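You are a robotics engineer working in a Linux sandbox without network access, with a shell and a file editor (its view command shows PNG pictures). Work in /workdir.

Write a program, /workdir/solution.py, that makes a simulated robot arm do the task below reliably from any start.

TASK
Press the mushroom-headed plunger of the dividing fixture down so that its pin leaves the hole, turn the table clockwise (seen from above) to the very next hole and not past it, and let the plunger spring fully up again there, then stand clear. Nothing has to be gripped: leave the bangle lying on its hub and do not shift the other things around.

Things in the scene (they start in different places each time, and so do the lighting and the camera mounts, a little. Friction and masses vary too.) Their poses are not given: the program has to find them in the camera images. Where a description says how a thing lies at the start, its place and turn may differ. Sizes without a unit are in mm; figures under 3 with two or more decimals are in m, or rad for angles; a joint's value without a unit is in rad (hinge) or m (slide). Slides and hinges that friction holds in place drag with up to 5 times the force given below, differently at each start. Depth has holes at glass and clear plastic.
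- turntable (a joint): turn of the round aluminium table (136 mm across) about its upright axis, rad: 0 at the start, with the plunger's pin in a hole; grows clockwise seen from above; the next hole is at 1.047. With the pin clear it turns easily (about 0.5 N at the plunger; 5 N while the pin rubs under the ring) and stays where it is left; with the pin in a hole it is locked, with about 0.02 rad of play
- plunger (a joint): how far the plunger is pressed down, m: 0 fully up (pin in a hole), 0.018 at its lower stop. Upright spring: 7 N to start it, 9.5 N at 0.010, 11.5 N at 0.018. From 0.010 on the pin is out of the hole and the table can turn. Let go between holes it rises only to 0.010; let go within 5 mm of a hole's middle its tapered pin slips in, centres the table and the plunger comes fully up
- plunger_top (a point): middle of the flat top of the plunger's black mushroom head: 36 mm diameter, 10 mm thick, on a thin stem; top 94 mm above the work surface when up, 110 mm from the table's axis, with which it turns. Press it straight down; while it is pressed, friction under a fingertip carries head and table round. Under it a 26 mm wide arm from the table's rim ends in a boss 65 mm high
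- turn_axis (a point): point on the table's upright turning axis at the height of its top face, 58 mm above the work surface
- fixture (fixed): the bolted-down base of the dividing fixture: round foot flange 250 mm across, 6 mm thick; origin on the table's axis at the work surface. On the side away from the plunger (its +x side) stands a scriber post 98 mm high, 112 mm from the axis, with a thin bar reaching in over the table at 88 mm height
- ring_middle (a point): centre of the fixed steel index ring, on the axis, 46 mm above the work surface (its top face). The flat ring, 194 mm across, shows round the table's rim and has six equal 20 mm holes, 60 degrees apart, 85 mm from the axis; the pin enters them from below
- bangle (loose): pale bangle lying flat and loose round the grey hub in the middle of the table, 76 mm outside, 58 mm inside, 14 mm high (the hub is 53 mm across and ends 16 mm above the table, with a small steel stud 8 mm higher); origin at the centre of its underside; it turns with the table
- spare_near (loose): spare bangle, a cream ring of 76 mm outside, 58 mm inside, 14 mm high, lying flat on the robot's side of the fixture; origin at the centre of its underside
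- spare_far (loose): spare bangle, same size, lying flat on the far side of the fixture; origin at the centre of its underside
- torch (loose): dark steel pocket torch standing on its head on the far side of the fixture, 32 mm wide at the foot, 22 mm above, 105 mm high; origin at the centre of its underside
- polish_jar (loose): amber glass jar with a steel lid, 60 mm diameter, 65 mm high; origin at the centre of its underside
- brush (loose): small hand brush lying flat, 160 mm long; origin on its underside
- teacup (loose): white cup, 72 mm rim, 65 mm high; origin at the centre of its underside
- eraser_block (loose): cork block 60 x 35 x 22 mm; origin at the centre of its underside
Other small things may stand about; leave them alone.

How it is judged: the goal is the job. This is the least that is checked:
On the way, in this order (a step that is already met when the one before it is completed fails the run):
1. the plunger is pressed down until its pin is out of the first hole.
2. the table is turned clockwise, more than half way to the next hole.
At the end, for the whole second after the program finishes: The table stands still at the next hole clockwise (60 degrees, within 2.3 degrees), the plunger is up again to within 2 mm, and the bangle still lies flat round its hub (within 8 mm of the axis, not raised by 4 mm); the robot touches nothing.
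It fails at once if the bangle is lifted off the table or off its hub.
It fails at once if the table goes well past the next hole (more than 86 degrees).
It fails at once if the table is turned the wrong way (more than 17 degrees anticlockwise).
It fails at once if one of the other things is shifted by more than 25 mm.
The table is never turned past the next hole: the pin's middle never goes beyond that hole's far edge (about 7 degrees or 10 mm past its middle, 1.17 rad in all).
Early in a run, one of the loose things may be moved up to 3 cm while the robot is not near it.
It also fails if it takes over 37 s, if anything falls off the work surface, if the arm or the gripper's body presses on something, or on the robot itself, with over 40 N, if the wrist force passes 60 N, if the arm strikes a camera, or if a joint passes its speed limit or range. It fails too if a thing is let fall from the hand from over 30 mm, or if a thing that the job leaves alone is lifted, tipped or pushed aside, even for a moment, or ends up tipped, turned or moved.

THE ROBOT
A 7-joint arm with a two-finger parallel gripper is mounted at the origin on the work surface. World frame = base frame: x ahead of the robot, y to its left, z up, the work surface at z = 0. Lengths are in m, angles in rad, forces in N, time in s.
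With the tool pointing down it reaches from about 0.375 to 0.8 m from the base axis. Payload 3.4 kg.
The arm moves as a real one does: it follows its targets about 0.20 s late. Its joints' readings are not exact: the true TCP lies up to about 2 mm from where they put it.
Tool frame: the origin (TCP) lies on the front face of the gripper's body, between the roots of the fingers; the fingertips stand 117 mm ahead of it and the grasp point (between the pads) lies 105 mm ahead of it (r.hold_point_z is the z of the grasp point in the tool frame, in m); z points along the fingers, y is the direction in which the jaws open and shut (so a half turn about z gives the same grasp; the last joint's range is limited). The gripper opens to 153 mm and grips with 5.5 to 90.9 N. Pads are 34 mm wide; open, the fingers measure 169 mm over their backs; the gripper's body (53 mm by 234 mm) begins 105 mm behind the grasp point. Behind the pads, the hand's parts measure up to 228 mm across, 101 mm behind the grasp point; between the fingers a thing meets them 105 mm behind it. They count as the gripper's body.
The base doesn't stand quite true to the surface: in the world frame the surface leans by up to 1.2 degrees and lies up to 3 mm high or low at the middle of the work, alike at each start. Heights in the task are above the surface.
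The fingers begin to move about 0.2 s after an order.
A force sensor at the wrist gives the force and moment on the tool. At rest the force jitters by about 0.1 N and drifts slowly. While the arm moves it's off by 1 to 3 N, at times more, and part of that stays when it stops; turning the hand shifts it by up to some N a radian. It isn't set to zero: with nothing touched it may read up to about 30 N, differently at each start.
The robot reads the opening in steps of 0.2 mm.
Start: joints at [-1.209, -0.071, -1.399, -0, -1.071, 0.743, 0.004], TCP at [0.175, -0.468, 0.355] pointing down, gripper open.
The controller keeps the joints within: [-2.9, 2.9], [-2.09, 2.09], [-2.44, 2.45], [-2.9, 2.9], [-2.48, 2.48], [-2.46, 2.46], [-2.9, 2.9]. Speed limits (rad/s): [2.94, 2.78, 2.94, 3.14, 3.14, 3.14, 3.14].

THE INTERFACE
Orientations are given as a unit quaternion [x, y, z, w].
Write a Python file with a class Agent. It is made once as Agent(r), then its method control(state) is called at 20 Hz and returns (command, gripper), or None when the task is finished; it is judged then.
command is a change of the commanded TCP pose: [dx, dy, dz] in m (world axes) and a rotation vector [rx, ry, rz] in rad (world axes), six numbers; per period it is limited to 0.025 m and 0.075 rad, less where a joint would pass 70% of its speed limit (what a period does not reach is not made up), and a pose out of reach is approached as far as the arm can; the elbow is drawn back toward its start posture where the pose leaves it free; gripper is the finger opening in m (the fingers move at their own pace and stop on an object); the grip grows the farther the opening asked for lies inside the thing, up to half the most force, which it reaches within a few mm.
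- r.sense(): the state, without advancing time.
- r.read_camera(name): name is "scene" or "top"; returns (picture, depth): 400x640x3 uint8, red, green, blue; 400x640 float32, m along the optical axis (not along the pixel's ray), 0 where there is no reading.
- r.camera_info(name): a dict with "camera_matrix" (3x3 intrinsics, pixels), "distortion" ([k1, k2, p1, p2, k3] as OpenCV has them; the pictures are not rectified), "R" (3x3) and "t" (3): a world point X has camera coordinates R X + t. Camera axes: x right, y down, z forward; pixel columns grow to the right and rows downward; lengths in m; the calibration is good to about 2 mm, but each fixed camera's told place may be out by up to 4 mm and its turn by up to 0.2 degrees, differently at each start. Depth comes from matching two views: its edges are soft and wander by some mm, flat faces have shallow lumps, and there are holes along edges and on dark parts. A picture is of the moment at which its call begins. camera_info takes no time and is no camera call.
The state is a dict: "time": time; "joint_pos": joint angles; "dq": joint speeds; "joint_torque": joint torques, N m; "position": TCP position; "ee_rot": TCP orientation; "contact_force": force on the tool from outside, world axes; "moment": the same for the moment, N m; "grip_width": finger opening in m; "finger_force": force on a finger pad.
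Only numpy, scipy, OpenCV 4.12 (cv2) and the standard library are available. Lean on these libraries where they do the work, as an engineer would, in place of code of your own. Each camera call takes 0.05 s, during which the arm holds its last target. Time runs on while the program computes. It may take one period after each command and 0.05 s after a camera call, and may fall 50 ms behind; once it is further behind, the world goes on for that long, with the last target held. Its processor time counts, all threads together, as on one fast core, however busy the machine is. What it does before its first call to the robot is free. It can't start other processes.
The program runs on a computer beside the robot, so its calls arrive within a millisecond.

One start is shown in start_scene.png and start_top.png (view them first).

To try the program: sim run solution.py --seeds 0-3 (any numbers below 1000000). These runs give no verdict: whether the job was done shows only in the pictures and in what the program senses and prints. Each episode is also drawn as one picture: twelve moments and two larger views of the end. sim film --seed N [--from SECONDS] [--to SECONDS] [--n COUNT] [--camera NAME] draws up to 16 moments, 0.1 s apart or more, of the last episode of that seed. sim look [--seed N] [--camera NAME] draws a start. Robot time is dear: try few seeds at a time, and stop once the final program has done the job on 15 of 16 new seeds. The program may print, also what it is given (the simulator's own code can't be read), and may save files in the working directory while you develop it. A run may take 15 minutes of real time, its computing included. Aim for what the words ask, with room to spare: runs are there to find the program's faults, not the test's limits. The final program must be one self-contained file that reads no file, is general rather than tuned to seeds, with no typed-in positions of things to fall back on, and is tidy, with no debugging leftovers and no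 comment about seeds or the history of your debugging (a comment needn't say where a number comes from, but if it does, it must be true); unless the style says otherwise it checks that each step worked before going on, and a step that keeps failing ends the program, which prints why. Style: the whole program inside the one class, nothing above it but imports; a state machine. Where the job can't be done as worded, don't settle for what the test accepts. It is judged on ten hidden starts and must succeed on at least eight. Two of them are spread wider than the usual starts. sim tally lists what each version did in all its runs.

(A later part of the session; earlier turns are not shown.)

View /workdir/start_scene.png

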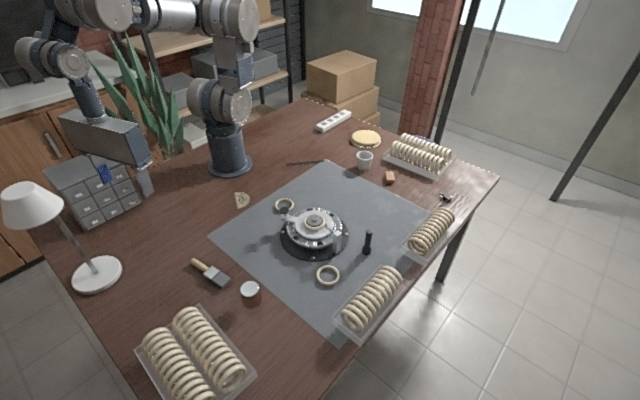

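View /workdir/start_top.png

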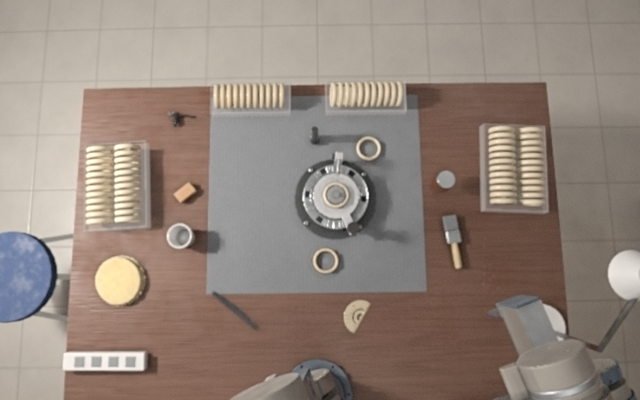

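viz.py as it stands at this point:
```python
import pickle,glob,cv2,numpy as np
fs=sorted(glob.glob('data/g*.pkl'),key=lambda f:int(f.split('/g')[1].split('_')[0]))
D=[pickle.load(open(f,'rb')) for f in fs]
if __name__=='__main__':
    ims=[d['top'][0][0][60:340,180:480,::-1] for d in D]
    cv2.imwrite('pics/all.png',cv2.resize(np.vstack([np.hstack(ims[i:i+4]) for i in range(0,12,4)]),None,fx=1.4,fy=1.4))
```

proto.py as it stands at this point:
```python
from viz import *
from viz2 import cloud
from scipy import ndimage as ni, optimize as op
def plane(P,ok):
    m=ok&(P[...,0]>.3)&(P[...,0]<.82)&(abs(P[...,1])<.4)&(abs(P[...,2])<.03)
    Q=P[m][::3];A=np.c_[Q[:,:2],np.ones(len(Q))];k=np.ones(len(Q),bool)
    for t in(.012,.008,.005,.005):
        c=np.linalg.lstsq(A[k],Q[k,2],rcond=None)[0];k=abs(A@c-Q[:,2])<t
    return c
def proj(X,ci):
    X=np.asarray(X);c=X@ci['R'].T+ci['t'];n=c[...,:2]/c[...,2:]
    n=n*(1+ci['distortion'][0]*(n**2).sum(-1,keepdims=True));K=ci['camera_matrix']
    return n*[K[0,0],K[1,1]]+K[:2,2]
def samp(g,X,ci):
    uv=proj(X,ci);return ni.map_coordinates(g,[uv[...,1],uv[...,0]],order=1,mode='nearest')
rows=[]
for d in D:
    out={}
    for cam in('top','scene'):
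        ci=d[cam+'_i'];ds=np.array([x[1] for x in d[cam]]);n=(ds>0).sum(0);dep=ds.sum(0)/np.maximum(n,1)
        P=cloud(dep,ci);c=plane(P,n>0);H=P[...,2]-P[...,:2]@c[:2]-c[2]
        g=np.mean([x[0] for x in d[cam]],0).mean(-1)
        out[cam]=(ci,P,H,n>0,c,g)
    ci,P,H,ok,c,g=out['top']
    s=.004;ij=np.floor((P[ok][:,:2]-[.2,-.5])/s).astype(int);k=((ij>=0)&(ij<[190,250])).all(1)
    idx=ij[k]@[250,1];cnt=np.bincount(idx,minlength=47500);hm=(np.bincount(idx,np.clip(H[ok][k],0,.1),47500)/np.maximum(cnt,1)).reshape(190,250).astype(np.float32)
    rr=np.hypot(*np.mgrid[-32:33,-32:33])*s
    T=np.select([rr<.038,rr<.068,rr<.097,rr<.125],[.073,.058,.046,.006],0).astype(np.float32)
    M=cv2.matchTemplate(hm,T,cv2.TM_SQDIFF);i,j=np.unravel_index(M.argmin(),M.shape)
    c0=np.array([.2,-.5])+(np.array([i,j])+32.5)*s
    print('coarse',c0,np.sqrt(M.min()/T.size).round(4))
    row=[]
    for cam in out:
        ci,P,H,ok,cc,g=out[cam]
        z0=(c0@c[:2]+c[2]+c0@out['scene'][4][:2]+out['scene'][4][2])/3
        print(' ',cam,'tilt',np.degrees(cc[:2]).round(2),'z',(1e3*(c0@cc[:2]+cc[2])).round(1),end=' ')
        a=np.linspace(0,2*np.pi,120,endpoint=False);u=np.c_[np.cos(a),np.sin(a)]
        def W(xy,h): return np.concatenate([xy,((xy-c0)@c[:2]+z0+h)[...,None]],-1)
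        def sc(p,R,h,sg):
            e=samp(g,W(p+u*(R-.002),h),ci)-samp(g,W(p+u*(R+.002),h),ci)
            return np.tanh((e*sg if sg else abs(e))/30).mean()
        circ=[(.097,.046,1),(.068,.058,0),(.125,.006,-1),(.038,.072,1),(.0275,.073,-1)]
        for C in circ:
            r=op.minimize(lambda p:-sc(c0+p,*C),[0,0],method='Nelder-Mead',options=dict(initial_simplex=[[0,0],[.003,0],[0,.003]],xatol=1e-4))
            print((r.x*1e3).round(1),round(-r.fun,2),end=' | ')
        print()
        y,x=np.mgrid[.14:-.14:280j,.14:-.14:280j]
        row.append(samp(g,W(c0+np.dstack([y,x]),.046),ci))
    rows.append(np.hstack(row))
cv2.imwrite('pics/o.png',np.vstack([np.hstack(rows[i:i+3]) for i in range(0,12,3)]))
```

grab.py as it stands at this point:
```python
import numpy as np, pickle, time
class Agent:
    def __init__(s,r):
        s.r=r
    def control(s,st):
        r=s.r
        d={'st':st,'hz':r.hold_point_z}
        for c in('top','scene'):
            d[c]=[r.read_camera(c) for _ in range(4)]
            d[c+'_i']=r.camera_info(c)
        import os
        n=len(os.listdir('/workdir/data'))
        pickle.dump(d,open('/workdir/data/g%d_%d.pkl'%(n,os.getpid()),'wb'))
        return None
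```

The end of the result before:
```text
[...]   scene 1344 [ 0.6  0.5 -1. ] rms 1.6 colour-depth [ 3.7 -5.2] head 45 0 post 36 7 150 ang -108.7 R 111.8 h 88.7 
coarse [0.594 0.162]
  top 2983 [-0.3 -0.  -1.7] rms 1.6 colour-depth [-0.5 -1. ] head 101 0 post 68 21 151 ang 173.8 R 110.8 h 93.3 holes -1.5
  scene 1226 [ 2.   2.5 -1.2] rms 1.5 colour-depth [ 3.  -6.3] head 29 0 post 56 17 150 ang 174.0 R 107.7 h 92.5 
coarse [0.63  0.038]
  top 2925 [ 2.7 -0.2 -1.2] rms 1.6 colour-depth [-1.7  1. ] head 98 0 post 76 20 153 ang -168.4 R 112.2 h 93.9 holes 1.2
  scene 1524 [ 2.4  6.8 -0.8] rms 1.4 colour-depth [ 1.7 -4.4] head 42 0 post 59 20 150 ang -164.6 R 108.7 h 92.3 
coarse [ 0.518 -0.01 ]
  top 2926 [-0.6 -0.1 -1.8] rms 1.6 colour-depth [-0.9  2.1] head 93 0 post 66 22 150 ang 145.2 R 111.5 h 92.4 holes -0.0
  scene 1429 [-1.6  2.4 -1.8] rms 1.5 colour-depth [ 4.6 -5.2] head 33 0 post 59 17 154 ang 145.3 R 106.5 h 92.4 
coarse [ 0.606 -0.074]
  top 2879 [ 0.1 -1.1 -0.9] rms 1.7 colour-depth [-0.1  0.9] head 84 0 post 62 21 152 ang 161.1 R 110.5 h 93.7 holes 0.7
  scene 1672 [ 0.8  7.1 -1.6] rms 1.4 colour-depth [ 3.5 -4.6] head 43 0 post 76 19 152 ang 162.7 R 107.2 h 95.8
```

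```bash
cd /workdir; cat > solution.py <<'E'
import cv2
import numpy as np
from scipy import ndimage, optimize
from scipy.spatial.transform import Rotation


class Agent:
    """Indexes the dividing fixture one hole clockwise with the closed fingertips.

    look -> travel -> lower -> touch -> press -> turn -> release -> lift -> leave -> inspect
    If the pin has not gone into the hole, `inspect` goes back to `travel` for the angle
    that is left. Any failure goes through `lift` and `leave` and prints its reason.

    A hand pose is [x, y, z, yaw] of the fingertips in the bench frame: the world frame
    tilted so that z is normal to the work surface. Angles grow anticlockwise from above.
    """

    # Robot (m, s)
    PERIOD = 0.05
    FINGER_LENGTH = 0.117
    OPENING = 0.003
    SETTLE_TIME = 0.4
    TIME_LIMIT = 37.0
    ATTEMPT_TIME = 16.0

    # Fixture (m, rad); heights are above the work surface
    STEP = np.pi / 3
    HEAD_ORBIT, HEAD_RADIUS, HEAD_HEIGHT = 0.110, 0.018, 0.094
    TIERS = ((0.038, 0.073), (0.068, 0.058), (0.097, 0.046), (0.125, 0.006))  # radius, height
    PIN_CLEAR = 0.010

    # Motion (m, m/s, rad/s, N)
    HOVER = 0.018
    PRESS_DEPTH = 0.0145
    TRAVEL_SPEED, VERTICAL_SPEED, CONTACT_SPEED, TURN_SPEED = 0.27, 0.13, 0.016, 0.38
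    TOUCH_FORCE, MAX_FORCE = 4.5, 30.0

    def __init__(self, r):
        self.r = r
        self.camera = r.camera_info("top")
        pixels = np.mgrid[:400, :640][::-1].reshape(2, -1).T.astype(float)
        rays = cv2.undistortPoints(pixels[:, None], self.camera["camera_matrix"],
                                   self.camera["distortion"])[:, 0]
        self.rays = np.c_[rays, np.ones(len(rays))] @ self.camera["R"]
        self.eye = -self.camera["t"] @ self.camera["R"]

        self.tilt = Rotation.identity()  # bench frame -> world
        self.surface = 0.0               # z of the work surface in the bench frame
        self.axis = None                 # xy of the table's axis
        self.bearing = None              # direction from the axis to the plunger
        self.goal = None                 # direction of the next hole
        self.top = None                  # fingertip z on the raised head, found by touch
        self.home = None
        self.target = None               # commanded hand pose
        self.path = []                   # hand poses still to be commanded
        self.sensed = None
        self.force_zero = None           # set only while the contact force is watched
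        self.release_trace = []
        self.felt_up = False
        self.blind_looks = 0
        self.failure = None
        self.enter("look")

    # ------------------------------------------------------------------ state machine

    def control(self, state):
        self.sensed = state
        if self.force_zero is not None and np.linalg.norm(self.force()) > self.MAX_FORCE:
            self.fail(f"too much force on the hand in '{self.state}'")
        first, self.entering = self.entering, False
        getattr(self, "state_" + self.state)(first)
        if self.state == "finished":
            print(f"Failed: {self.failure}." if self.failure else
                  "Done: the table is at the next hole and the plunger is up.")
            return None
        return self.next_command(), self.OPENING

    def enter(self, state):
        self.state, self.entering = state, True

    def fail(self, reason):
        """Gives up, backing away first if the hand is out."""
        self.failure, self.path, self.force_zero = reason, [], None
        self.enter("finished" if self.state in ("look", "inspect") else "lift")

    def state_look(self, first):
        grey, points = self.capture()
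        if self.find_surface(points):
            points = self.above_surface(points)
            self.axis = self.find_axis(grey, points)
        head = None if self.axis is None else self.find_head(points)
        if head is None:
            return self.look_again("the fixture and its plunger were not found")
        self.bearing = head[0]
        self.goal = self.bearing - self.STEP
        self.home = self.pose()
        self.target = self.home.copy()
        self.enter("travel")

    def state_travel(self, first):
        if first:
            x, y = self.head_xy()
            swing = np.arctan2(y, x) - np.arctan2(self.home[1], self.home[0])
            yaw = self.home[3] + swing + (self.bearing - self.goal) / 2
            self.plan_swing(np.array([x, y, self.home[2], yaw]))
        elif not self.path:
            self.enter("lower")

    def state_lower(self, first):
        if first:
            top = self.surface + self.HEAD_HEIGHT if self.top is None else self.top
            self.plan_height(top + self.HOVER, self.VERTICAL_SPEED)
            self.plan_pause()
        elif not self.path:
            if np.linalg.norm(self.pose()[:3] - self.target[:3]) > 0.004:
                return self.fail("the hand did not reach its place above the plunger")
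            self.force_zero = self.sensed["contact_force"].copy()
            self.enter("touch" if self.top is None else "press")

    def state_touch(self, first):
        """Creeps down until the spring's preload is felt, which gives the head's true height."""
        expected = self.surface + self.HEAD_HEIGHT
        height = self.pose()[2]
        if self.force()[2] > self.TOUCH_FORCE:
            if height > expected + 0.014:
                return self.fail("the hand met something above the plunger")
            self.top = height
            self.enter("press")
        elif height < expected - 0.014:
            return self.fail("the plunger was not felt where it was seen")
        self.path = [self.target - [0, 0, self.CONTACT_SPEED * self.PERIOD, 0]]

    def state_press(self, first):
        if first:
            self.plan_height(self.top - self.PRESS_DEPTH, self.CONTACT_SPEED)
            self.plan_pause()
        elif not self.path:
            if not self.holding_down():
                return self.fail("the plunger did not go down far enough to free the pin")
            self.enter("turn")

    def state_turn(self, first):
        """Carries the hand round the axis as if it were fixed to the table."""
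        if first:
            start, angle = self.target.copy(), self.goal - self.bearing
            self.plan(lambda s: np.r_[self.axis + self.HEAD_ORBIT * self.unit(self.bearing + s * angle),
                                      start[2], start[3] + s * angle],
                      abs(angle) / self.TURN_SPEED)
            self.plan_pause()
        elif not self.holding_down():
            self.fail("the hand lost the plunger while turning")
        elif not self.path:
            self.enter("release")

    def state_release(self, first):
        """Rises slowly and notes how high the spring keeps pushing on the fingertips."""
        if first:
            self.release_trace = []
            self.plan_height(self.top + 0.006, self.CONTACT_SPEED)
            self.plan_pause()
        self.release_trace.append((self.pose()[2], self.force()[2]))
        if not self.path:
            height, push = np.array(self.release_trace).T
            pushing = push - push[-1] > self.TOUCH_FORCE
            self.felt_up = bool(np.any(pushing & (height > self.top - 0.002)))
            self.force_zero = None
            self.enter("lift")

    def state_lift(self, first):
        if first:
            self.plan_height(self.home[2], self.VERTICAL_SPEED)
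        elif not self.path:
            self.enter("leave")

    def state_leave(self, first):
        if first:
            self.plan_swing(self.home)
            self.plan_pause()
        elif not self.path:
            self.enter("finished" if self.failure else "inspect")

    def state_inspect(self, first):
        head = self.find_head(self.above_surface(self.capture()[1]))
        if head is None:
            return self.look_again("the plunger was not found after the turn")
        bearing, height = head
        short = self.wrap(bearing - self.goal)
        seen_up = height > self.HEAD_HEIGHT - self.PIN_CLEAR / 2
        if seen_up and (self.felt_up or abs(short) < np.radians(2)) and abs(short) < self.STEP / 6:
            self.enter("finished")
        elif self.sensed["time"] + self.ATTEMPT_TIME > self.TIME_LIMIT:
            self.fail(f"the pin is not in the next hole ({np.degrees(short):.1f} degrees short) "
                      "and there is no time for another try")
        else:
            print(f"The pin is not in the next hole ({np.degrees(short):.1f} degrees short); trying again.")
            self.bearing = self.goal + short
            self.enter("travel")

    def look_again(self, reason):
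        self.blind_looks += 1
        if self.blind_looks > 4:
            self.fail(reason)

    # ------------------------------------------------------------------ sensing and motion

    @staticmethod
    def unit(angle):
        return np.stack([np.cos(angle), np.sin(angle)], axis=-1)

    @staticmethod
    def wrap(angle):
        return (angle + np.pi) % (2 * np.pi) - np.pi

    def head_xy(self):
        return self.axis + self.HEAD_ORBIT * self.unit(self.bearing)

    def force(self):
        return self.sensed["contact_force"] - self.force_zero

    def holding_down(self):
        return self.force()[2] > self.TOUCH_FORCE and self.top - self.pose()[2] > self.PIN_CLEAR + 0.001

    def pose(self):
        """The measured hand pose."""
        tool = Rotation.from_quat(self.sensed["ee_rot"])
        tip = self.sensed["position"] + tool.apply([0, 0, self.FINGER_LENGTH])
        across = (self.tilt.inv() * tool).apply([1, 0, 0])
        return np.r_[self.tilt.inv().apply(tip), np.arctan2(across[1], across[0])]

    def next_command(self):
        """The change of the TCP's pose that takes the hand to the next pose of the path."""
        if self.target is None:
            return np.zeros(6)
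        if self.path:
            self.target = self.path.pop(0)
        tool = self.tilt * Rotation.from_euler("xz", [np.pi, self.target[3]])
        tcp = self.tilt.apply(self.target[:3]) - tool.apply([0, 0, self.FINGER_LENGTH])
        command = np.r_[tcp - self.sent_tcp, (tool * self.sent_tool.inv()).as_rotvec()]
        self.sent_tcp, self.sent_tool = tcp, tool
        return command

    def plan(self, curve, duration):
        """Queues curve(s), s from 0 to 1, with a smooth start and stop."""
        steps = int(np.ceil(max(duration, 0.4) / self.PERIOD))
        self.path = [curve(s) for s in (1 - np.cos(np.pi * np.arange(1, steps + 1) / steps)) / 2]

    def plan_pause(self):
        self.path += [self.path[-1]] * round(self.SETTLE_TIME / self.PERIOD)

    def plan_height(self, z, speed):
        start, rise = self.target.copy(), z - self.target[2]
        self.plan(lambda s: start + [0, 0, s * rise, 0], abs(rise) / speed)

    def plan_swing(self, end):
        """Goes round the robot's base rather than straight, so as to stay within reach."""
        a, b = (np.r_[np.hypot(p[0], p[1]), np.arctan2(p[1], p[0]), p[2:]] for p in (self.target, end))

        def curve(s):
            radius, azimuth, z, yaw = a + s * (b - a)
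            return np.r_[radius * self.unit(azimuth), z, yaw]

        length = np.hypot(b[0] - a[0], max(a[0], b[0]) * (b[1] - a[1]))
        self.plan(curve, length / self.TRAVEL_SPEED)

    # ------------------------------------------------------------------ vision

    def capture(self):
        """A grey picture and the world points of the top camera, averaged over a few frames."""
        pictures, depths = map(np.array, zip(*(self.r.read_camera("top") for _ in range(4))))
        readings = (depths > 0).sum(axis=0).ravel()
        valid = readings > 0
        depth = depths.sum(axis=0).ravel()[valid] / readings[valid]
        points = self.eye + self.rays[valid] * depth[:, None]
        in_reach = (points[:, 0] > 0.2) & (np.hypot(points[:, 0], points[:, 1]) < 0.95)
        return pictures.mean(axis=(0, 3)), points[in_reach & (points[:, 2] > -0.04)]

    def find_surface(self, points):
        """Fits the plane of the work surface, which defines the bench frame."""
        flat = points[(points[:, 2] < 0.03) & (abs(points[:, 1]) < 0.4)][::3]
        design = np.c_[flat[:, :2], np.ones(len(flat))]
        inliers = np.ones(len(flat), bool)
        for tolerance in (0.012, 0.008, 0.005, 0.005):
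            if inliers.sum() < 1000:
                return False
            fit = np.linalg.lstsq(design[inliers], flat[inliers, 2], rcond=None)[0]
            inliers = abs(design @ fit - flat[:, 2]) < tolerance
        self.tilt = Rotation.from_rotvec([fit[1], -fit[0], 0])
        self.surface = fit[2]
        return True

    def above_surface(self, points):
        """World points as bench x, y and height above the surface."""
        return self.tilt.inv().apply(points) - [0, 0, self.surface]

    def find_axis(self, grey, points):
        """Matches the fixture's tiers in a height map, then refines on its circular edges."""
        cell = 0.004
        corner = points[:, :2].min(axis=0)
        index = ((points[:, :2] - corner) / cell).astype(int)
        shape = index.max(axis=0) + 1
        index = np.ravel_multi_index(index.T, shape)
        total = np.bincount(index, np.clip(points[:, 2], 0, 0.1), shape.prod())
        count = np.bincount(index, minlength=shape.prod())
        heights = (total / np.maximum(count, 1)).reshape(shape).astype(np.float32)

        half = int(np.ceil(self.TIERS[-1][0] / cell))
        radius = np.hypot(*np.mgrid[-half:half + 1, -half:half + 1]) * cell
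        template = np.select([radius < r for r, _ in self.TIERS], [h for _, h in self.TIERS])
        misfit = cv2.matchTemplate(heights, template.astype(np.float32), cv2.TM_SQDIFF)
        if np.sqrt(misfit.min() / template.size) > 0.022:
            return None
        rough = corner + (np.array(np.unravel_index(misfit.argmin(), misfit.shape)) + half + 0.5) * cell

        spokes = self.unit(np.linspace(0, 2 * np.pi, 120, endpoint=False))

        def edge(centre, r, h):
            inside, outside = (self.brightness(grey, centre + spokes * (r + d), h) for d in (-0.002, 0.002))
            return np.tanh((inside - outside) / 30)

        def cost(shift):
            table, ring = (edge(rough + shift, *tier) for tier in self.TIERS[1:3])
            return -abs(table).mean() - ring.mean()

        shift = optimize.minimize(cost, [0, 0], method="Nelder-Mead", options={
            "initial_simplex": [[0, 0], [0.003, 0], [0, 0.003]], "xatol": 1e-4, "fatol": 1e-2}).x
        return rough + shift if np.linalg.norm(shift) < 2 * cell else rough

    def brightness(self, grey, xy, height):
        """The picture's grey values at the bench points xy, `height` above the surface."""
        world = self.tilt.apply(np.c_[xy, np.full(len(xy), self.surface + height)])
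        pixels = cv2.projectPoints(world, cv2.Rodrigues(self.camera["R"])[0], self.camera["t"],
                                   self.camera["camera_matrix"], self.camera["distortion"])[0][:, 0]
        return ndimage.map_coordinates(grey, pixels.T[::-1], order=1, mode="nearest")

    def find_head(self, points):
        """The bearing and height of the plunger's head, or None.

        The scriber post is as high and as far out, but only the post has a bar reaching inward.
        """
        xy, height = points[:, :2] - self.axis, points[:, 2]
        radius = np.linalg.norm(xy, axis=1)
        table_radius, table_height = self.TIERS[1]
        on_table = (radius > self.TIERS[0][0] + 0.006) & (radius < table_radius - 0.006)
        if not on_table.any():
            return None
        height = height + table_height - np.median(height[on_table])
        high = (radius < 0.14) & (height > 0.075) & (height < 0.11)
        xy, height = xy[high], height[high]

        angles = np.radians(np.arange(360))
        along, across = xy @ self.unit(angles).T, xy @ self.unit(angles + np.pi / 2).T
        head = (np.hypot(along - self.HEAD_ORBIT, across) < self.HEAD_RADIUS).sum(axis=0)
        bar = ((along > 0.05) & (along < 0.085) & (abs(across) < 0.03)).sum(axis=0)
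        score = head - 3 * bar
        if score.max() < 30:
            return None
        centre = self.HEAD_ORBIT * self.unit(angles[score.argmax()])
        for _ in range(3):
            near = np.linalg.norm(xy - centre, axis=1) < self.HEAD_RADIUS + 0.007
            centre = xy[near].mean(axis=0)
        if abs(np.linalg.norm(centre) - self.HEAD_ORBIT) > 0.01:
            return None
        return np.arctan2(centre[1], centre[0]), np.median(height[near])
E
python3 - <<'E'
s=open('/workdir/solution.py').read()
s=s.replace("""        self.path = []                   # hand""","""        self.sent_tcp = None             # commanded TCP position and orientation, in the world
        self.sent_tool = None
        self.path = []                   # hand""")
s=s.replace("""        self.target = self.home.copy()
""","""        self.target = self.home.copy()
        self.sent_tcp = self.sensed["position"]
        self.sent_tool = Rotation.from_quat(self.sensed["ee_rot"])
""")
open('/workdir/solution.py','w').write(s)
E
cat > offline.py <<'E'
from viz import *
import time,itertools
from solution import Agent
class R:
    def __init__(s,d): s.d=d;s.it=itertools.cycle(d['top'])
    def camera_info(s,n): return s.d['top_i']
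    def read_camera(s,n): return next(s.it)
for d in D:
    a=Agent(R(d));t=time.process_time();a.control(d['st']);t=time.process_time()-t
    g,p=a.capture();h=a.find_head(a.above_surface(p))
    ds=np.radians(np.arange(-8,8,.1));sc=[]
    for e in ds:
        aa=(h[0]+e+np.arange(1,6)[:,None,None]*np.pi/3+np.linspace(-.1,.1,9)[:,None])+np.zeros(5);Rr=np.linspace(.079,.091,5)
        sc.append(np.minimum(a.brightness(g,(a.axis+a.unit(aa)*Rr[:,None]).reshape(-1,2),.044),130).mean())
    print(a.state,a.axis.round(4),np.degrees(h[0]).round(1),h[1].round(4),np.degrees(a.tilt.as_rotvec()).round(2),round(t,2),'holes',np.degrees(ds[np.argmin(sc)]).round(1))
E
python3 offline.py
cat > mkdev.py <<'E'
import sys
s=open('solution.py').read().replace('class Agent:','class Base:')
s+='''

class Agent(Base):
    def control(self,st):
        import pickle,os
        if not hasattr(self,'log'): self.log=[]
        prev=self.state
        out=super().control(st)
        if self.target is not None:
            self.log.append((st['time'],prev,self.pose(),self.target.copy(),st['contact_force'],st['joint_pos'],st['moment']))
        if prev!=self.state and prev in('touch','press','turn','release'):
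            print('%.2f %s err'%(st['time'],prev),((self.pose()-self.target)[:3]*1e3).round(1),None if self.force_zero is None else self.force().round(1),
              'top-seen %.1f'%(1e3*(self.top-self.surface-.094)) if prev=='touch' and self.top else '', self.felt_up if prev=='release' else '')
        if out is None:
            pickle.dump((self.log,self.axis,self.top,self.goal),open('/workdir/logs/%.4f_%.4f.pkl'%tuple(self.axis),'wb'))
        return out
    def find_head(self,p):
        h=super().find_head(p)
        if h: print('head',self.axis.round(4),np.degrees(h[0]).round(1),round(h[1]*1e3,1),'' if self.goal is None else 'short %.1f'%np.degrees(self.wrap(h[0]-self.goal)))
        return h
'''+(open(sys.argv[1]).read() if len(sys.argv)>1 else '')
open('dev.py','w').write(s)
E
mkdir -p logs; python3 mkdev.py
```

```text
travel [0.5758 0.0435] -89.5 0.0928 [ 0.66 -0.39  0.  ] 0.16 holes 1.0
travel [ 0.5555 -0.0219] 143.2 0.0922 [ 0.51 -0.46  0.  ] 0.14 holes 0.4
travel [ 0.5429 -0.0547] 179.4 0.091 [ 0.45 -0.44  0.  ] 0.13 holes 1.0
travel [0.6004 0.0391] 154.0 0.0909 [ 0.44 -0.58  0.  ] 0.14 holes 0.1
travel [0.5398 0.0069] -139.7 0.0923 [ 0.32 -0.46  0.  ] 0.13 holes 0.9
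travel [ 0.5793 -0.078 ] 152.4 0.0937 [ 0.43 -0.36  0.  ] 0.14 holes -0.2
travel [0.5364 0.0225] -112.5 0.0919 [ 0.47 -0.49  0.  ] 0.14 holes 0.6
travel [0.5438 0.0966] -110.8 0.0924 [ 0.47 -0.45  0.  ] 0.13 holes 0.4
travel [0.5941 0.1607] 172.8 0.093 [ 0.4  -0.59  0.  ] 0.14 holes -0.4
travel [0.6318 0.0385] -168.1 0.0937 [ 0.25 -0.51  0.  ] 0.13 holes 1.1
travel [ 0.5167 -0.0083] 145.5 0.0921 [ 0.42 -0.27  0.  ] 0.13 holes -0.2
travel [ 0.6069 -0.0743] 161.1 0.0929 [ 0.59 -0.43  0.  ] 0.13 holes 0.7
```

```bash
cd /workdir; sim run dev.py --seeds 0-1; ls pics logs
```

```text
seed 0: ran (17.9 s)
  peaks (forces smoothed over 0.04 s; joint_speed as a share of its limit): {'wrist_N': 13.9, 'joint_speed': 0.28}
  printed:
    head [ 0.5555 -0.0219] 143.2 92.2 
    5.65 touch err [ 0.  -0.   4.1] [-1.1  0.3  5.6] top-seen -1.1 
    6.75 press err [-0. -0.  1.] [-2.3  0.2  9.4]  
    10.00 turn err [-0.1 -2.   0.3] [-0.8 -8.9  9.3]  
    11.75 release err [-0.1  0.  -0. ] None  True
    head [ 0.5555 -0.0219] 82.4 92.3 short -0.7
    Done: the table is at the next hole and the plunger is up.
seed 1: ran (17.1 s)
  peaks (forces smoothed over 0.04 s; joint_speed as a share of its limit): {'wrist_N': 13.45, 'joint_speed': 0.28}
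  printed:
    head [0.5758 0.0435] -89.5 92.8 
    5.60 touch err [ 0.1 -0.1  4.2] [-1.2 -0.3  5.7] top-seen -1.0 
    6.70 press err [ 0.1 -0.2  1.2] [-2.5 -0.6  9.3]  
    9.95 turn err [6.6 0.4 2. ] [9.4 0.5 9.3]  
    11.70 release err [-0. -0.  0.] None  True
    head [0.5758 0.0435] -149.1 93.3 short 0.4
    Done: the table is at the next hole and the plunger is up.
seed 0 drawn, picture: /workdir/pics/film_14_0.png
seed 1 drawn, picture: /workdir/pics/film_14_1.png
2 run
logs:
0.5555_-0.0219.pkl
0.5758_0.0435.pkl

pics:
all.png
film_14_0.png
film_14_1.png
o.png
z.png
```

```bash
cd /workdir; cat > show.py <<'E'
import pickle,sys,numpy as np
np.set_printoptions(suppress=True,linewidth=200)
for f in sys.argv[2:]:
    log,ax,top,goal=pickle.load(open(f,'rb'));print(f)
    f0=[l for l in log if l[1]=='lower'][-1][4]
    for l in [l for l in log if l[1] in('touch','press','turn','release')][::int(sys.argv[1])]:
        t,s,p,g,F,q,M=l;d=p[:2]-ax;u=d/np.linalg.norm(d);v=np.array([u[1],-u[0]]);F=F-f0;e=(p-g)*1e3
        print('%.2f %-7s ang %.1f R %.1f depth %.1f cmd %.1f | err r %.1f t %.1f | F r %.1f t %.1f z %.1f'%(t,s,np.degrees((np.arctan2(d[1],d[0])-goal+np.pi)%(2*np.pi)-np.pi),np.linalg.norm(d)*1e3,(top-p[2])*1e3,(top-g[2])*1e3,e[:2]@u,e[:2]@v,F[:2]@u,F[:2]@v,F[2]))
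    print(log[len(log)//2][5].round(2))
E
python3 show.py 3 logs/*
```

View /workdir/pics/film_14_1.png

```text
logs/0.5555_-0.0219.pkl
4.25 touch   ang 59.7 R 109.3 depth -20.4 cmd -18.3 | err r -0.7 t 0.6 | F r -0.2 t -0.0 z 0.0
4.40 touch   ang 59.8 R 109.6 depth -19.6 cmd -15.9 | err r -0.4 t 0.3 | F r 0.2 t -0.3 z -0.4
4.55 touch   ang 59.9 R 109.7 depth -17.7 cmd -13.5 | err r -0.3 t 0.2 | F r -0.2 t 0.1 z -0.3
4.70 touch   ang 60.0 R 110.0 depth -15.0 cmd -11.1 | err r -0.0 t -0.0 | F r 0.0 t -0.5 z -0.0
4.85 touch   ang 60.0 R 110.0 depth -12.6 cmd -8.7 | err r -0.0 t -0.1 | F r -0.3 t -0.5 z -0.4
5.00 touch   ang 60.0 R 109.9 depth -10.3 cmd -6.3 | err r -0.1 t -0.0 | F r -0.2 t -0.4 z -0.4
5.15 touch   ang 60.0 R 109.9 depth -7.9 cmd -3.9 | err r -0.1 t -0.0 | F r 0.2 t -0.9 z -0.4
5.30 touch   ang 60.0 R 109.9 depth -5.5 cmd -1.5 | err r -0.1 t -0.0 | F r -0.4 t -0.3 z -0.3
5.45 touch   ang 60.0 R 109.9 depth -3.1 cmd 0.9 | err r -0.1 t -0.0 | F r -0.2 t -0.5 z 0.0
5.60 touch   ang 60.0 R 109.9 depth -0.7 cmd 3.3 | err r -0.1 t -0.0 | F r -0.0 t -0.3 z -0.1
5.75 press   ang 60.0 R 110.0 depth 1.2 cmd 4.7 | err r -0.0 t -0.0 | F r 0.9 t -1.2 z 6.3
5.90 press   ang 60.0 R 110.0 depth 3.2 cmd 7.5 | err r -0.0 t -0.0 | F r 0.9 t -1.1 z 6.7
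6.05 press   ang 60.0 R 110.0 depth 5.0 cmd 11.2 | err r -0.0 t -0.0 | F r 1.7 t -1.2 z 7.2
6.20 press   ang 60.0 R 110.0 depth 8.1 cmd 13.9 | err r -0.0 t -0.0 | F r 1.5 t -1.2 z 7.9
6.35 press   ang 60.0 R 110.0 depth 11.4 cmd 14.5 | err r -0.0 t -0.0 | F r 1.5 t -0.9 z 8.7
6.50 press   ang 60.0 R 110.0 depth 13.2 cmd 14.5 | err r -0.0 t -0.0 | F r 1.6 t -1.1 z 9.1
6.65 press   ang 60.0 R 110.0 depth 13.5 cmd 14.5 | err r -0.0 t -0.0 | F r 1.8 t -1.3 z 9.2
6.80 turn    ang 60.0 R 110.0 depth 13.5 cmd 14.5 | err r -0.0 t -0.1 | F r 2.1 t -1.3 z 9.3
6.95 turn    ang 60.0 R 110.0 depth 13.6 cmd 14.5 | err r -0.0 t -1.4 | F r 2.3 t -1.4 z 9.4
7.10 turn    ang 59.7 R 110.0 depth 13.9 cmd 14.5 | err r 0.0 t -3.8 | F r 1.3 t -1.0 z 9.5
7.25 turn    ang 58.6 R 109.9 depth 14.2 cmd 14.5 | err r 0.1 t -6.2 | F r 1.5 t -1.2 z 8.6
7.40 turn    ang 56.7 R 109.8 depth 14.1 cmd 14.5 | err r 0.1 t -8.4 | F r 1.0 t -1.7 z 9.7
7.55 turn    ang 54.1 R 109.7 depth 14.1 cmd 14.5 | err r 0.2 t -10.4 | F r 0.5 t -1.2 z 9.1
7.70 turn    ang 50.9 R 109.5 depth 14.0 cmd 14.5 | err r 0.2 t -12.2 | F r 0.3 t -1.6 z 8.6
7.85 turn    ang 46.9 R 109.3 depth 14.0 cmd 14.5 | err r 0.1 t -13.5 | F r -0.9 t -1.4 z 9.6
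8.00 turn    ang 42.5 R 109.0 depth 13.9 cmd 14.5 | err r -0.0 t -14.4 | F r -1.3 t -2.2 z 9.3
8.15 turn    ang 37.7 R 108.7 depth 13.8 cmd 14.5 | err r -0.3 t -14.8 | F r -2.6 t -2.3 z 9.0
8.30 turn    ang 32.7 R 108.5 depth 13.8 cmd 14.5 | err r -0.5 t -14.8 | F r -4.1 t -1.0 z 9.3
8.45 turn    ang 27.6 R 108.2 depth 13.8 cmd 14.5 | err r -0.9 t -14.5 | F r -4.8 t -1.6 z 9.4
8.60 turn    ang 22.7 R 107.9 depth 13.7 cmd 14.5 | err r -1.3 t -13.7 | F r -7.1 t -0.5 z 8.5
8.75 turn    ang 17.9 R 107.6 depth 13.8 cmd 14.5 | err r -1.7 t -12.6 | F r -7.3 t 0.5 z 9.1
8.90 turn    ang 13.5 R 107.5 depth 13.8 cmd 14.5 | err r -1.9 t -11.2 | F r -8.2 t -0.2 z 8.7
9.05 turn    ang 9.6 R 108.0 depth 13.9 cmd 14.5 | err r -1.6 t -9.6 | F r -7.9 t -0.9 z 9.1
9.20 turn    ang 6.3 R 108.3 depth 14.0 cmd 14.5 | err r -1.4 t -7.7 | F r -8.2 t 0.1 z 9.0
9.35 turn    ang 3.6 R 108.3 depth 14.1 cmd 14.5 | err r -1.6 t -5.5 | F r -7.8 t 0.7 z 8.9
9.50 turn    ang 1.6 R 108.1 depth 14.1 cmd 14.5 | err r -1.8 t -3.0 | F r -8.1 t 0.2 z 8.9
9.65 turn    ang 0.4 R 108.1 depth 14.2 cmd 14.5 | err r -1.9 t -0.8 | F r -8.9 t 0.4 z 9.2
9.80 turn    ang 0.0 R 108.0 depth 14.2 cmd 14.5 | err r -2.0 t -0.0 | F r -8.8 t 0.3 z 9.1
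9.95 turn    ang -0.1 R 108.0 depth 14.2 cmd 14.5 | err r -2.0 t 0.1 | F r -9.0 t 0.3 z 9.3
10.10 release ang -0.1 R 108.0 depth 14.1 cmd 14.2 | err r -2.0 t 0.2 | F r -9.0 t 0.2 z 9.4
10.25 release ang -0.2 R 108.1 depth 14.0 cmd 12.7 | err r -1.9 t 0.4 | F r -8.4 t -0.1 z 9.3
10.40 release ang -0.3 R 108.2 depth 13.5 cmd 10.1 | err r -1.8 t 0.6 | F r -6.8 t 0.1 z 9.1
10.55 release ang -0.3 R 108.2 depth 12.1 cmd 6.7 | err r -1.8 t 0.6 | F r -6.6 t 0.6 z 8.6
10.70 release ang -0.3 R 108.2 depth 9.2 cmd 3.0 | err r -1.8 t 0.6 | F r -6.1 t 1.1 z 8.1
10.85 release ang -0.3 R 108.3 depth 5.8 cmd -0.5 | err r -1.7 t 0.6 | F r -5.5 t 0.3 z 6.9
11.00 release ang -0.3 R 108.3 depth 2.3 cmd -3.4 | err r -1.7 t 0.7 | F r -4.3 t 0.7 z 5.5
11.15 release ang -0.4 R 109.2 depth -0.8 cmd -5.3 | err r -0.8 t 0.8 | F r 1.2 t 0.7 z -0.4
11.30 release ang 0.0 R 110.0 depth -3.1 cmd -6.0 | err r 0.0 t -0.0 | F r 1.4 t 0.1 z -0.4
11.45 release ang -0.1 R 110.1 depth -5.3 cmd -6.0 | err r 0.1 t 0.2 | F r 1.6 t 0.6 z -0.6
11.60 release ang -0.1 R 110.1 depth -5.9 cmd -6.0 | err r 0.1 t 0.1 | F r 1.9 t 0.5 z -0.4
11.75 release ang 0.0 R 110.0 depth -6.0 cmd -6.0 | err r 0.0 t -0.1 | F r 1.7 t 0.7 z -0.4
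[ 0.14 -0.   -1.66  0.01 -0.96  0.51  0.  ]
logs/0.5758_0.0435.pkl
4.20 touch   ang 60.5 R 110.2 depth -20.4 cmd -18.2 | err r 0.2 t -0.9 | F r 0.1 t 0.1 z -0.0
4.35 touch   ang 60.3 R 110.1 depth -19.6 cmd -15.8 | err r 0.1 t -0.5 | F r -0.1 t 0.4 z 0.1
4.50 touch   ang 60.2 R 110.1 depth -17.6 cmd -13.4 | err r 0.1 t -0.3 | F r 0.3 t 0.0 z 0.2
4.65 touch   ang 60.0 R 110.0 depth -14.9 cmd -11.0 | err r 0.0 t 0.0 | F r 0.6 t -0.1 z 0.2
4.80 touch   ang 60.0 R 110.0 depth -12.5 cmd -8.6 | err r 0.0 t 0.0 | F r -0.0 t -0.1 z 0.3
4.95 touch   ang 60.0 R 110.1 depth -10.2 cmd -6.2 | err r 0.1 t -0.0 | F r 0.6 t 0.1 z 0.1
5.10 touch   ang 60.0 R 110.1 depth -7.8 cmd -3.8 | err r 0.1 t -0.0 | F r -0.0 t -0.1 z 0.2
5.25 touch   ang 60.0 R 110.1 depth -5.4 cmd -1.4 | err r 0.1 t -0.0 | F r -0.3 t -0.0 z 0.0
5.40 touch   ang 60.0 R 110.1 depth -3.0 cmd 1.0 | err r 0.1 t -0.0 | F r 0.3 t 0.0 z 0.3
5.55 touch   ang 60.0 R 110.1 depth -0.6 cmd 3.4 | err r 0.1 t -0.0 | F r 0.2 t -0.3 z 0.3
5.70 press   ang 60.0 R 110.1 depth 1.1 cmd 4.8 | err r 0.1 t -0.1 | F r 0.2 t 2.1 z 6.3
5.85 press   ang 60.0 R 110.1 depth 3.1 cmd 7.5 | err r 0.1 t -0.1 | F r 0.6 t 1.8 z 6.8
6.00 press   ang 60.0 R 110.1 depth 4.9 cmd 11.2 | err r 0.1 t -0.1 | F r 0.7 t 3.0 z 7.6
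6.15 press   ang 60.1 R 110.1 depth 7.9 cmd 13.9 | err r 0.1 t -0.1 | F r 0.4 t 2.3 z 8.0
6.30 press   ang 60.1 R 110.2 depth 11.2 cmd 14.5 | err r 0.2 t -0.1 | F r 0.5 t 2.3 z 8.5
6.45 press   ang 60.1 R 110.2 depth 13.0 cmd 14.5 | err r 0.2 t -0.1 | F r 0.6 t 2.2 z 9.1
6.60 press   ang 60.1 R 110.2 depth 13.3 cmd 14.5 | err r 0.2 t -0.1 | F r 0.5 t 2.3 z 9.2
6.75 turn    ang 60.1 R 110.2 depth 13.3 cmd 14.5 | err r 0.2 t -0.2 | F r 0.5 t 2.4 z 9.3
6.90 turn    ang 60.1 R 110.2 depth 13.3 cmd 14.5 | err r 0.2 t -1.6 | F r 0.5 t 2.4 z 9.3
7.05 turn    ang 60.1 R 110.2 depth 13.8 cmd 14.5 | err r 0.3 t -4.5 | F r 0.5 t 0.3 z 9.2
7.20 turn    ang 60.0 R 110.2 depth 13.6 cmd 14.5 | err r 0.5 t -8.8 | F r 1.7 t -1.4 z 9.3
7.35 turn    ang 58.3 R 110.0 depth 13.4 cmd 14.5 | err r 0.6 t -11.3 | F r 3.1 t -1.1 z 9.6
7.50 turn    ang 55.7 R 109.9 depth 13.4 cmd 14.5 | err r 0.7 t -13.4 | F r 2.6 t -2.0 z 9.9
7.65 turn    ang 52.5 R 109.7 depth 13.4 cmd 14.5 | err r 0.7 t -15.3 | F r 0.9 t -2.6 z 9.5
7.80 turn    ang 48.8 R 109.4 depth 13.3 cmd 14.5 | err r 0.7 t -16.9 | F r -2.5 t -2.6 z 10.2
7.95 turn    ang 44.5 R 109.1 depth 13.3 cmd 14.5 | err r 0.6 t -18.1 | F r -3.5 t -4.1 z 10.0
8.10 turn    ang 39.9 R 108.6 depth 13.2 cmd 14.5 | err r 0.3 t -18.9 | F r -3.8 t -2.9 z 9.7
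8.25 turn    ang 35.0 R 108.1 depth 13.1 cmd 14.5 | err r -0.2 t -19.2 | F r -4.4 t -2.6 z 9.3
8.40 turn    ang 30.1 R 107.6 depth 13.0 cmd 14.5 | err r -0.7 t -19.1 | F r -5.4 t -4.1 z 9.6
8.55 turn    ang 25.2 R 107.0 depth 12.9 cmd 14.5 | err r -1.4 t -18.5 | F r -5.8 t -3.5 z 9.3
8.70 turn    ang 20.4 R 106.4 depth 12.8 cmd 14.5 | err r -2.2 t -17.4 | F r -5.9 t -4.3 z 8.8
8.85 turn    ang 15.9 R 105.9 depth 12.7 cmd 14.5 | err r -3.0 t -15.9 | F r -6.3 t -4.7 z 9.5
9.00 turn    ang 11.9 R 105.4 depth 12.7 cmd 14.5 | err r -3.7 t -14.0 | F r -6.6 t -4.6 z 8.8
9.15 turn    ang 8.4 R 104.9 depth 12.6 cmd 14.5 | err r -4.4 t -11.7 | F r -6.8 t -4.8 z 9.8
9.30 turn    ang 5.5 R 104.6 depth 12.5 cmd 14.5 | err r -5.0 t -9.2 | F r -8.0 t -4.2 z 9.2
9.45 turn    ang 3.5 R 104.3 depth 12.5 cmd 14.5 | err r -5.5 t -6.6 | F r -7.7 t -4.5 z 9.1
9.60 turn    ang 2.2 R 104.2 depth 12.5 cmd 14.5 | err r -5.7 t -4.2 | F r -8.1 t -4.2 z 9.4
9.75 turn    ang 1.7 R 104.1 depth 12.5 cmd 14.5 | err r -5.8 t -3.3 | F r -8.1 t -4.5 z 9.7
9.90 turn    ang 1.7 R 104.1 depth 12.5 cmd 14.5 | err r -5.8 t -3.2 | F r -8.1 t -4.6 z 9.4
10.05 release ang 1.7 R 104.1 depth 12.5 cmd 14.2 | err r -5.8 t -3.2 | F r -8.3 t -4.6 z 9.5
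10.20 release ang 1.6 R 104.1 depth 12.4 cmd 12.7 | err r -5.8 t -3.2 | F r -8.2 t -4.5 z 9.4
10.35 release ang 1.6 R 104.1 depth 12.1 cmd 10.1 | err r -5.8 t -3.2 | F r -8.2 t -4.8 z 9.2
10.50 release ang 1.5 R 104.7 depth 10.5 cmd 6.7 | err r -5.3 t -2.8 | F r -6.7 t -4.2 z 8.7
10.65 release ang 1.3 R 105.4 depth 7.9 cmd 3.0 | err r -4.6 t -2.4 | F r -5.8 t -4.2 z 7.6
10.80 release ang 1.2 R 105.7 depth 4.5 cmd -0.5 | err r -4.3 t -2.2 | F r -5.0 t -3.8 z 7.0
10.95 release ang 1.0 R 106.1 depth 1.1 cmd -3.4 | err r -3.9 t -2.0 | F r -4.6 t -3.8 z 6.3
11.10 release ang 0.1 R 109.0 depth -1.3 cmd -5.3 | err r -1.0 t -0.2 | F r 1.4 t -1.0 z -0.3
11.25 release ang -0.3 R 110.1 depth -3.1 cmd -6.0 | err r 0.1 t 0.5 | F r 0.6 t -1.8 z -0.1
11.40 release ang -0.1 R 109.8 depth -5.4 cmd -6.0 | err r -0.2 t 0.1 | F r 0.3 t -1.9 z -0.1
11.55 release ang 0.0 R 109.9 depth -6.0 cmd -6.0 | err r -0.1 t -0.0 | F r 0.5 t -1.9 z 0.1
11.70 release ang 0.0 R 110.0 depth -6.0 cmd -6.0 | err r 0.0 t -0.0 | F r 0.6 t -1.9 z -0.1
[-0.12  0.12 -1.54  0.01 -0.92  0.55 -0.25]
```

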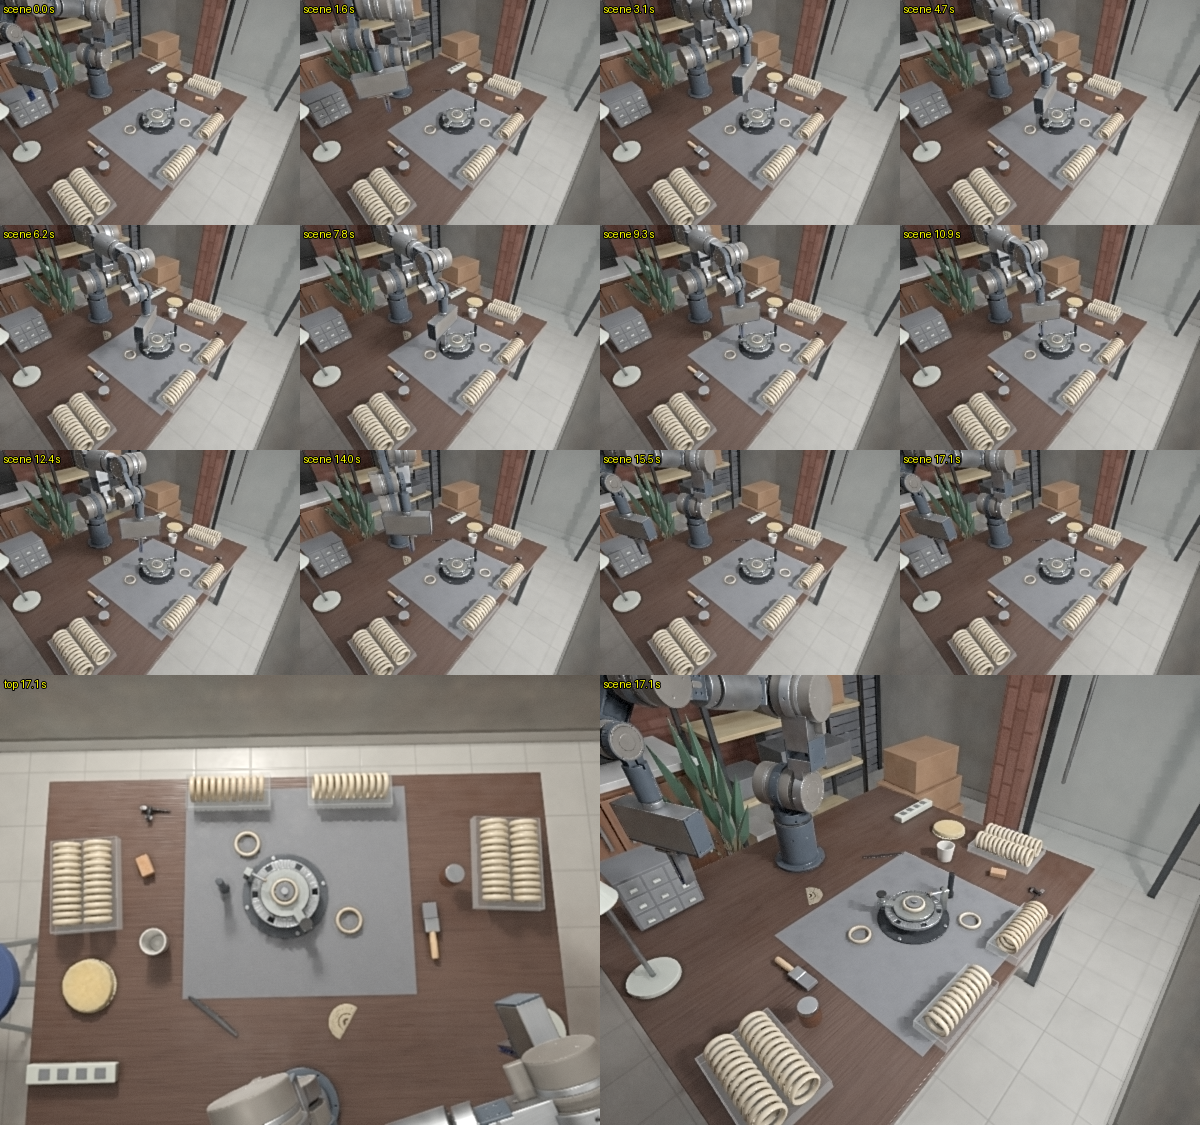

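```bash
cd /workdir; python3 - <<'E'
s=open('solution.py').read()
a=s.index('    def state_turn');b=s.index('    def state_release')
s=s[:a]+'''    def state_turn(self, first):
        """Carries the hand round the axis as if it were fixed to the table.

        The seen axis is a few mm off, so the arc's radius gives way to the radial force;
        that keeps the fingertips from skidding on the head.
        """
        if first:
            angle = self.goal - self.bearing
            self.orbit = self.HEAD_ORBIT
            self.arc = [self.bearing + s * angle for s in self.ease(abs(angle) / self.TURN_SPEED)]
            self.arc += [self.goal] * round(self.SETTLE_TIME / self.PERIOD)
        if not self.holding_down():
            return self.fail("the hand lost the plunger while turning")
        if not self.arc:
            return self.enter("release")
        outward = self.pose()[:2] - self.axis
        radial_force = self.force()[:2] @ outward / np.linalg.norm(outward)
        self.orbit += self.GIVE * radial_force * self.PERIOD
        if abs(self.orbit - self.HEAD_ORBIT) > self.HEAD_RADIUS:
            return self.fail("the plunger does not move round the axis that was seen")
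        bearing = self.arc.pop(0)
        yaw = self.target[3] + bearing - self.bearing
        self.bearing = bearing
        self.path = [np.r_[self.axis + self.orbit * self.unit(bearing), self.target[2], yaw]]

'''+s[b:]
a=s.index('    def plan(self');b=s.index('    def plan_pause')
s=s[:a]+'''    def ease(self, duration):
        """One share of the way for each period, rising to 1 with a smooth start and stop."""
        steps = int(np.ceil(max(duration, 0.4) / self.PERIOD))
        return (1 - np.cos(np.pi * np.arange(1, steps + 1) / steps)) / 2

'''+s[b:]
s=s.replace('''        start, rise = self.target.copy(), z - self.target[2]
        self.plan(lambda s: start + [0, 0, s * rise, 0], abs(rise) / speed)''','''        rise = z - self.target[2]
        self.path = [self.target + [0, 0, s * rise, 0] for s in self.ease(abs(rise) / speed)]''')
a=s.index('\n        def curve(s)');b=s.index('    # ------------------------------------------------------------------ vision')
s=s[:a]+'''        length = np.hypot(b[0] - a[0], max(a[0], b[0]) * (b[1] - a[1]))
        polar = (a + s * (b - a) for s in self.ease(length / self.TRAVEL_SPEED))
        self.path = [np.r_[radius * self.unit(azimuth), z, yaw] for radius, azimuth, z, yaw in polar]

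'''+s[b:]
s=s.replace("PRESS_DEPTH = 0.0145","PRESS_DEPTH = 0.0155").replace("0.016, 0.38","0.016, 0.28")
s=s.replace("4.5, 30.0\n","4.5, 30.0\n    GIVE = 0.0007  # radial speed of the hand per newton of radial force\n")
s=s.replace("        self.sensed = None\n","        self.arc = []                    # bearings still to be commanded in the turn\n        self.orbit = None                # commanded radius of the turn\n        self.sensed = None\n")
open('solution.py','w').write(s)
E
cat > short.txt <<'E'
    def state_turn(self,first):
        if not hasattr(self,'once'):
            self.once=1;g=self.goal;self.goal=g+np.radians(10);super().state_turn(first);self.goal=g
        else: super().state_turn(first)
E
python3 mkdev.py short.txt; rm logs/*; sim run dev.py --seeds 0-3
cat > circ.py <<'E'
import pickle,glob,numpy as np
from scipy.optimize import least_squares
for f in sorted(glob.glob('logs/*')):
    log,ax,top,goal=pickle.load(open(f,'rb'))
    n=[i for i,l in enumerate(log) if l[1]=='release'][0]
    f0=[l for l in log[:n] if l[1]=='lower'][-1][4]
    T=[l for l in log[:n] if l[1]=='turn'];P=np.array([l[2][:2] for l in T])-ax
    r=least_squares(lambda p:np.linalg.norm(P-p[:2],axis=1)-p[2],[0,0,.11],x_scale=.001)
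    sw=lambda c:np.degrees(np.angle(complex(*(P[0]-c))/complex(*(P[-1]-c))))
    F=np.array([l[4]-f0 for l in T]);Fr=(F[:,:2]*P).sum(1)/np.linalg.norm(P,axis=1);dep=[top-l[2][2] for l in T]
    print(f,'fit',(r.x*1e3).round(1),'rms %.2f'%(r.fun.std()*1e3),'sweep nominal %.1f fit %.1f'%(sw(0),sw(r.x[:2])),'Rend %.1f'%(np.linalg.norm(P[-1])*1e3),'maxFr %.1f maxlat %.1f Fz %.1f-%.1f'%(abs(Fr).max(),np.linalg.norm(F[:,:2],axis=1).max(),F[:,2].min(),F[:,2].max()),'depth %.1f-%.1f'%(min(dep)*1e3,max(dep)*1e3),'minreach %.3f'%min(np.hypot(*l[2][:2]) for l in T))
E
python3 circ.py
```

```text
seed 0: ran (33.0 s)
  peaks (forces smoothed over 0.04 s; joint_speed as a share of its limit): {'wrist_N': 10.93, 'joint_speed': 0.28}
  printed:
    head [ 0.5555 -0.0219] 143.2 92.2 
    5.65 touch err [ 0.  -0.   4.1] [-1.1  0.3  5.6] top-seen -1.1 
    6.85 press err [-0. -0.  1.] [-2.4  0.2  9.5]  
    10.45 turn err [ 0.5 -0.1  0.6] [-0.6 -0.3  9.4]  
    12.25 release err [-0.1 -0.1  0. ] None  False
    head [ 0.5555 -0.0219] 93.2 83.7 short 10.0
    The pin is not in the next hole (10.0 degrees short); trying again.
    23.95 press err [ 0.5 -0.   1.3] [-1.6 -0.7  9. ]  
    25.05 turn err [0.6 0.4 0.7] [-1.2 -0.1  8.9]  
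    26.85 release err [-0.  -0.1 -0. ] None  True
    head [ 0.5555 -0.0219] 81.6 92.1 short -1.6
    Done: the table is at the next hole and the plunger is up.
seed 1: ran (30.8 s)
  peaks (forces smoothed over 0.04 s; joint_speed as a share of its limit): {'wrist_N': 10.83, 'joint_speed': 0.28}
  printed:
    head [0.5758 0.0435] -89.5 92.8 
    5.60 touch err [ 0.1 -0.1  4.2] [-1.2 -0.3  5.7] top-seen -1.0 
    6.80 press err [ 0.2 -0.2  1.2] [-2.2 -0.5  9.5]  
    10.40 turn err [ 3.3 -0.5  1.2] [ 3.  -2.6  9.5]  
    12.20 release err [-0.1  0.   0. ] None  False
    head [0.5758 0.0435] -139.2 84.4 short 10.3
    The pin is not in the next hole (10.3 degrees short); trying again.
    22.50 press err [ 0.  -0.1  1.1] [-2.6 -0.1  9.8]  
    23.60 turn err [ 2.5 -0.7  1.1] [ 1.6 -1.3  9.7]  
    25.40 release err [-0.   0.1 -0. ] None  True
    head [0.5758 0.0435] -148.4 93.7 short 1.1
    Done: the table is at the next hole and the plunger is up.
seed 2: ran (34.55 s)
  peaks (forces smoothed over 0.04 s; joint_speed as a share of its limit): {'wrist_N': 10.76, 'joint_speed': 0.28}
  printed:
    head [0.6004 0.0391] 154.0 90.9 
    6.10 touch err [ 0.  -0.   4.2] [-1.4  0.6  5.5] top-seen -5.8 
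    7.30 press err [-0.  -0.   1.1] [-2.9  0.1  9.5]  
    10.90 turn err [0.1 0.6 0.6] [-1.8 -1.2  9.2]  
    12.70 release err [-0.1 -0.1  0. ] None  False
    head [0.6004 0.0391] 103.4 81.6 short 9.4
    The pin is not in the next hole (9.4 degrees short); trying again.
    25.15 press err [0.3 0.  1.3] [-1.9  0.3  9.7]  
    26.20 turn err [0.3 0.3 0.7] [-1.3 -0.5  9.8]  
    28.00 release err [-0.  -0.1 -0. ] None  True
    head [0.6004 0.0391] 93.3 91.8 short -0.8
    Done: the table is at the next hole and the plunger is up.
seed 3: ran (31.15 s)
  peaks (forces smoothed over 0.04 s; joint_speed as a share of its limit): {'wrist_N': 10.08, 'joint_speed': 0.29}
  printed:
    head [0.5398 0.0069] -139.7 92.3 
    5.20 touch err [ 0.  -0.1  4.1] [-0.3 -0.7  5.7] top-seen -1.1 
    6.40 press err [ 0.  -0.1  1. ] [-2.   0.   9.8]  
    10.00 turn err [ 0.6 -0.3  0.5] [-0.6 -1.7  9.9]  
    11.80 release err [-0.1 -0.1  0. ] None  False
    head [0.5398 0.0069] 171.2 82.7 short 10.9
    The pin is not in the next hole (10.9 degrees short); trying again.
    22.55 press err [ 0.  -0.1  1. ] [-2.4 -0.8  9.2]  
    23.70 turn err [ 0.5 -0.1  0.5] [-1.5 -1.5  8.9]  
    25.50 release err [-0.  0. -0.] None  True
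    head [0.5398 0.0069] 160.1 91.4 short -0.2
    Done: the table is at the next hole and the plunger is up.
seed 0 drawn, picture: /workdir/pics/film_18_0.png
seed 1 drawn, picture: /workdir/pics/film_18_1.png
seed 2 drawn, picture: /workdir/pics/film_18_2.png
seed 3 drawn, picture: /workdir/pics/film_18_3.png
4 run
logs/0.5398_0.0069.pkl fit [ -1.    3.  111.2] rms 0.01 sweep nominal 50.0 fit 50.1 Rend 112.7 maxFr 2.8 maxlat 3.6 Fz 8.9-10.6 depth 14.5-15.1 minreach 0.428
logs/0.5555_-0.0219.pkl fit [-4.200e+00 -1.000e-01  1.067e+02] rms 0.01 sweep nominal 50.3 fit 51.1 Rend 106.8 maxFr 4.5 maxlat 4.5 Fz 8.8-10.1 depth 14.5-15.0 minreach 0.470
logs/0.5758_0.0435.pkl fit [  3.2  -7.2 103.1] rms 0.03 sweep nominal 48.7 fit 51.1 Rend 105.1 maxFr 4.0 maxlat 5.1 Fz 8.9-10.4 depth 14.1-14.8 minreach 0.498
logs/0.6004_0.0391.pkl fit [ -5.1   0.7 105.1] rms 0.02 sweep nominal 50.2 fit 51.9 Rend 106.9 maxFr 4.0 maxlat 4.4 Fz 8.2-10.3 depth 14.5-15.0 minreach 0.509
```

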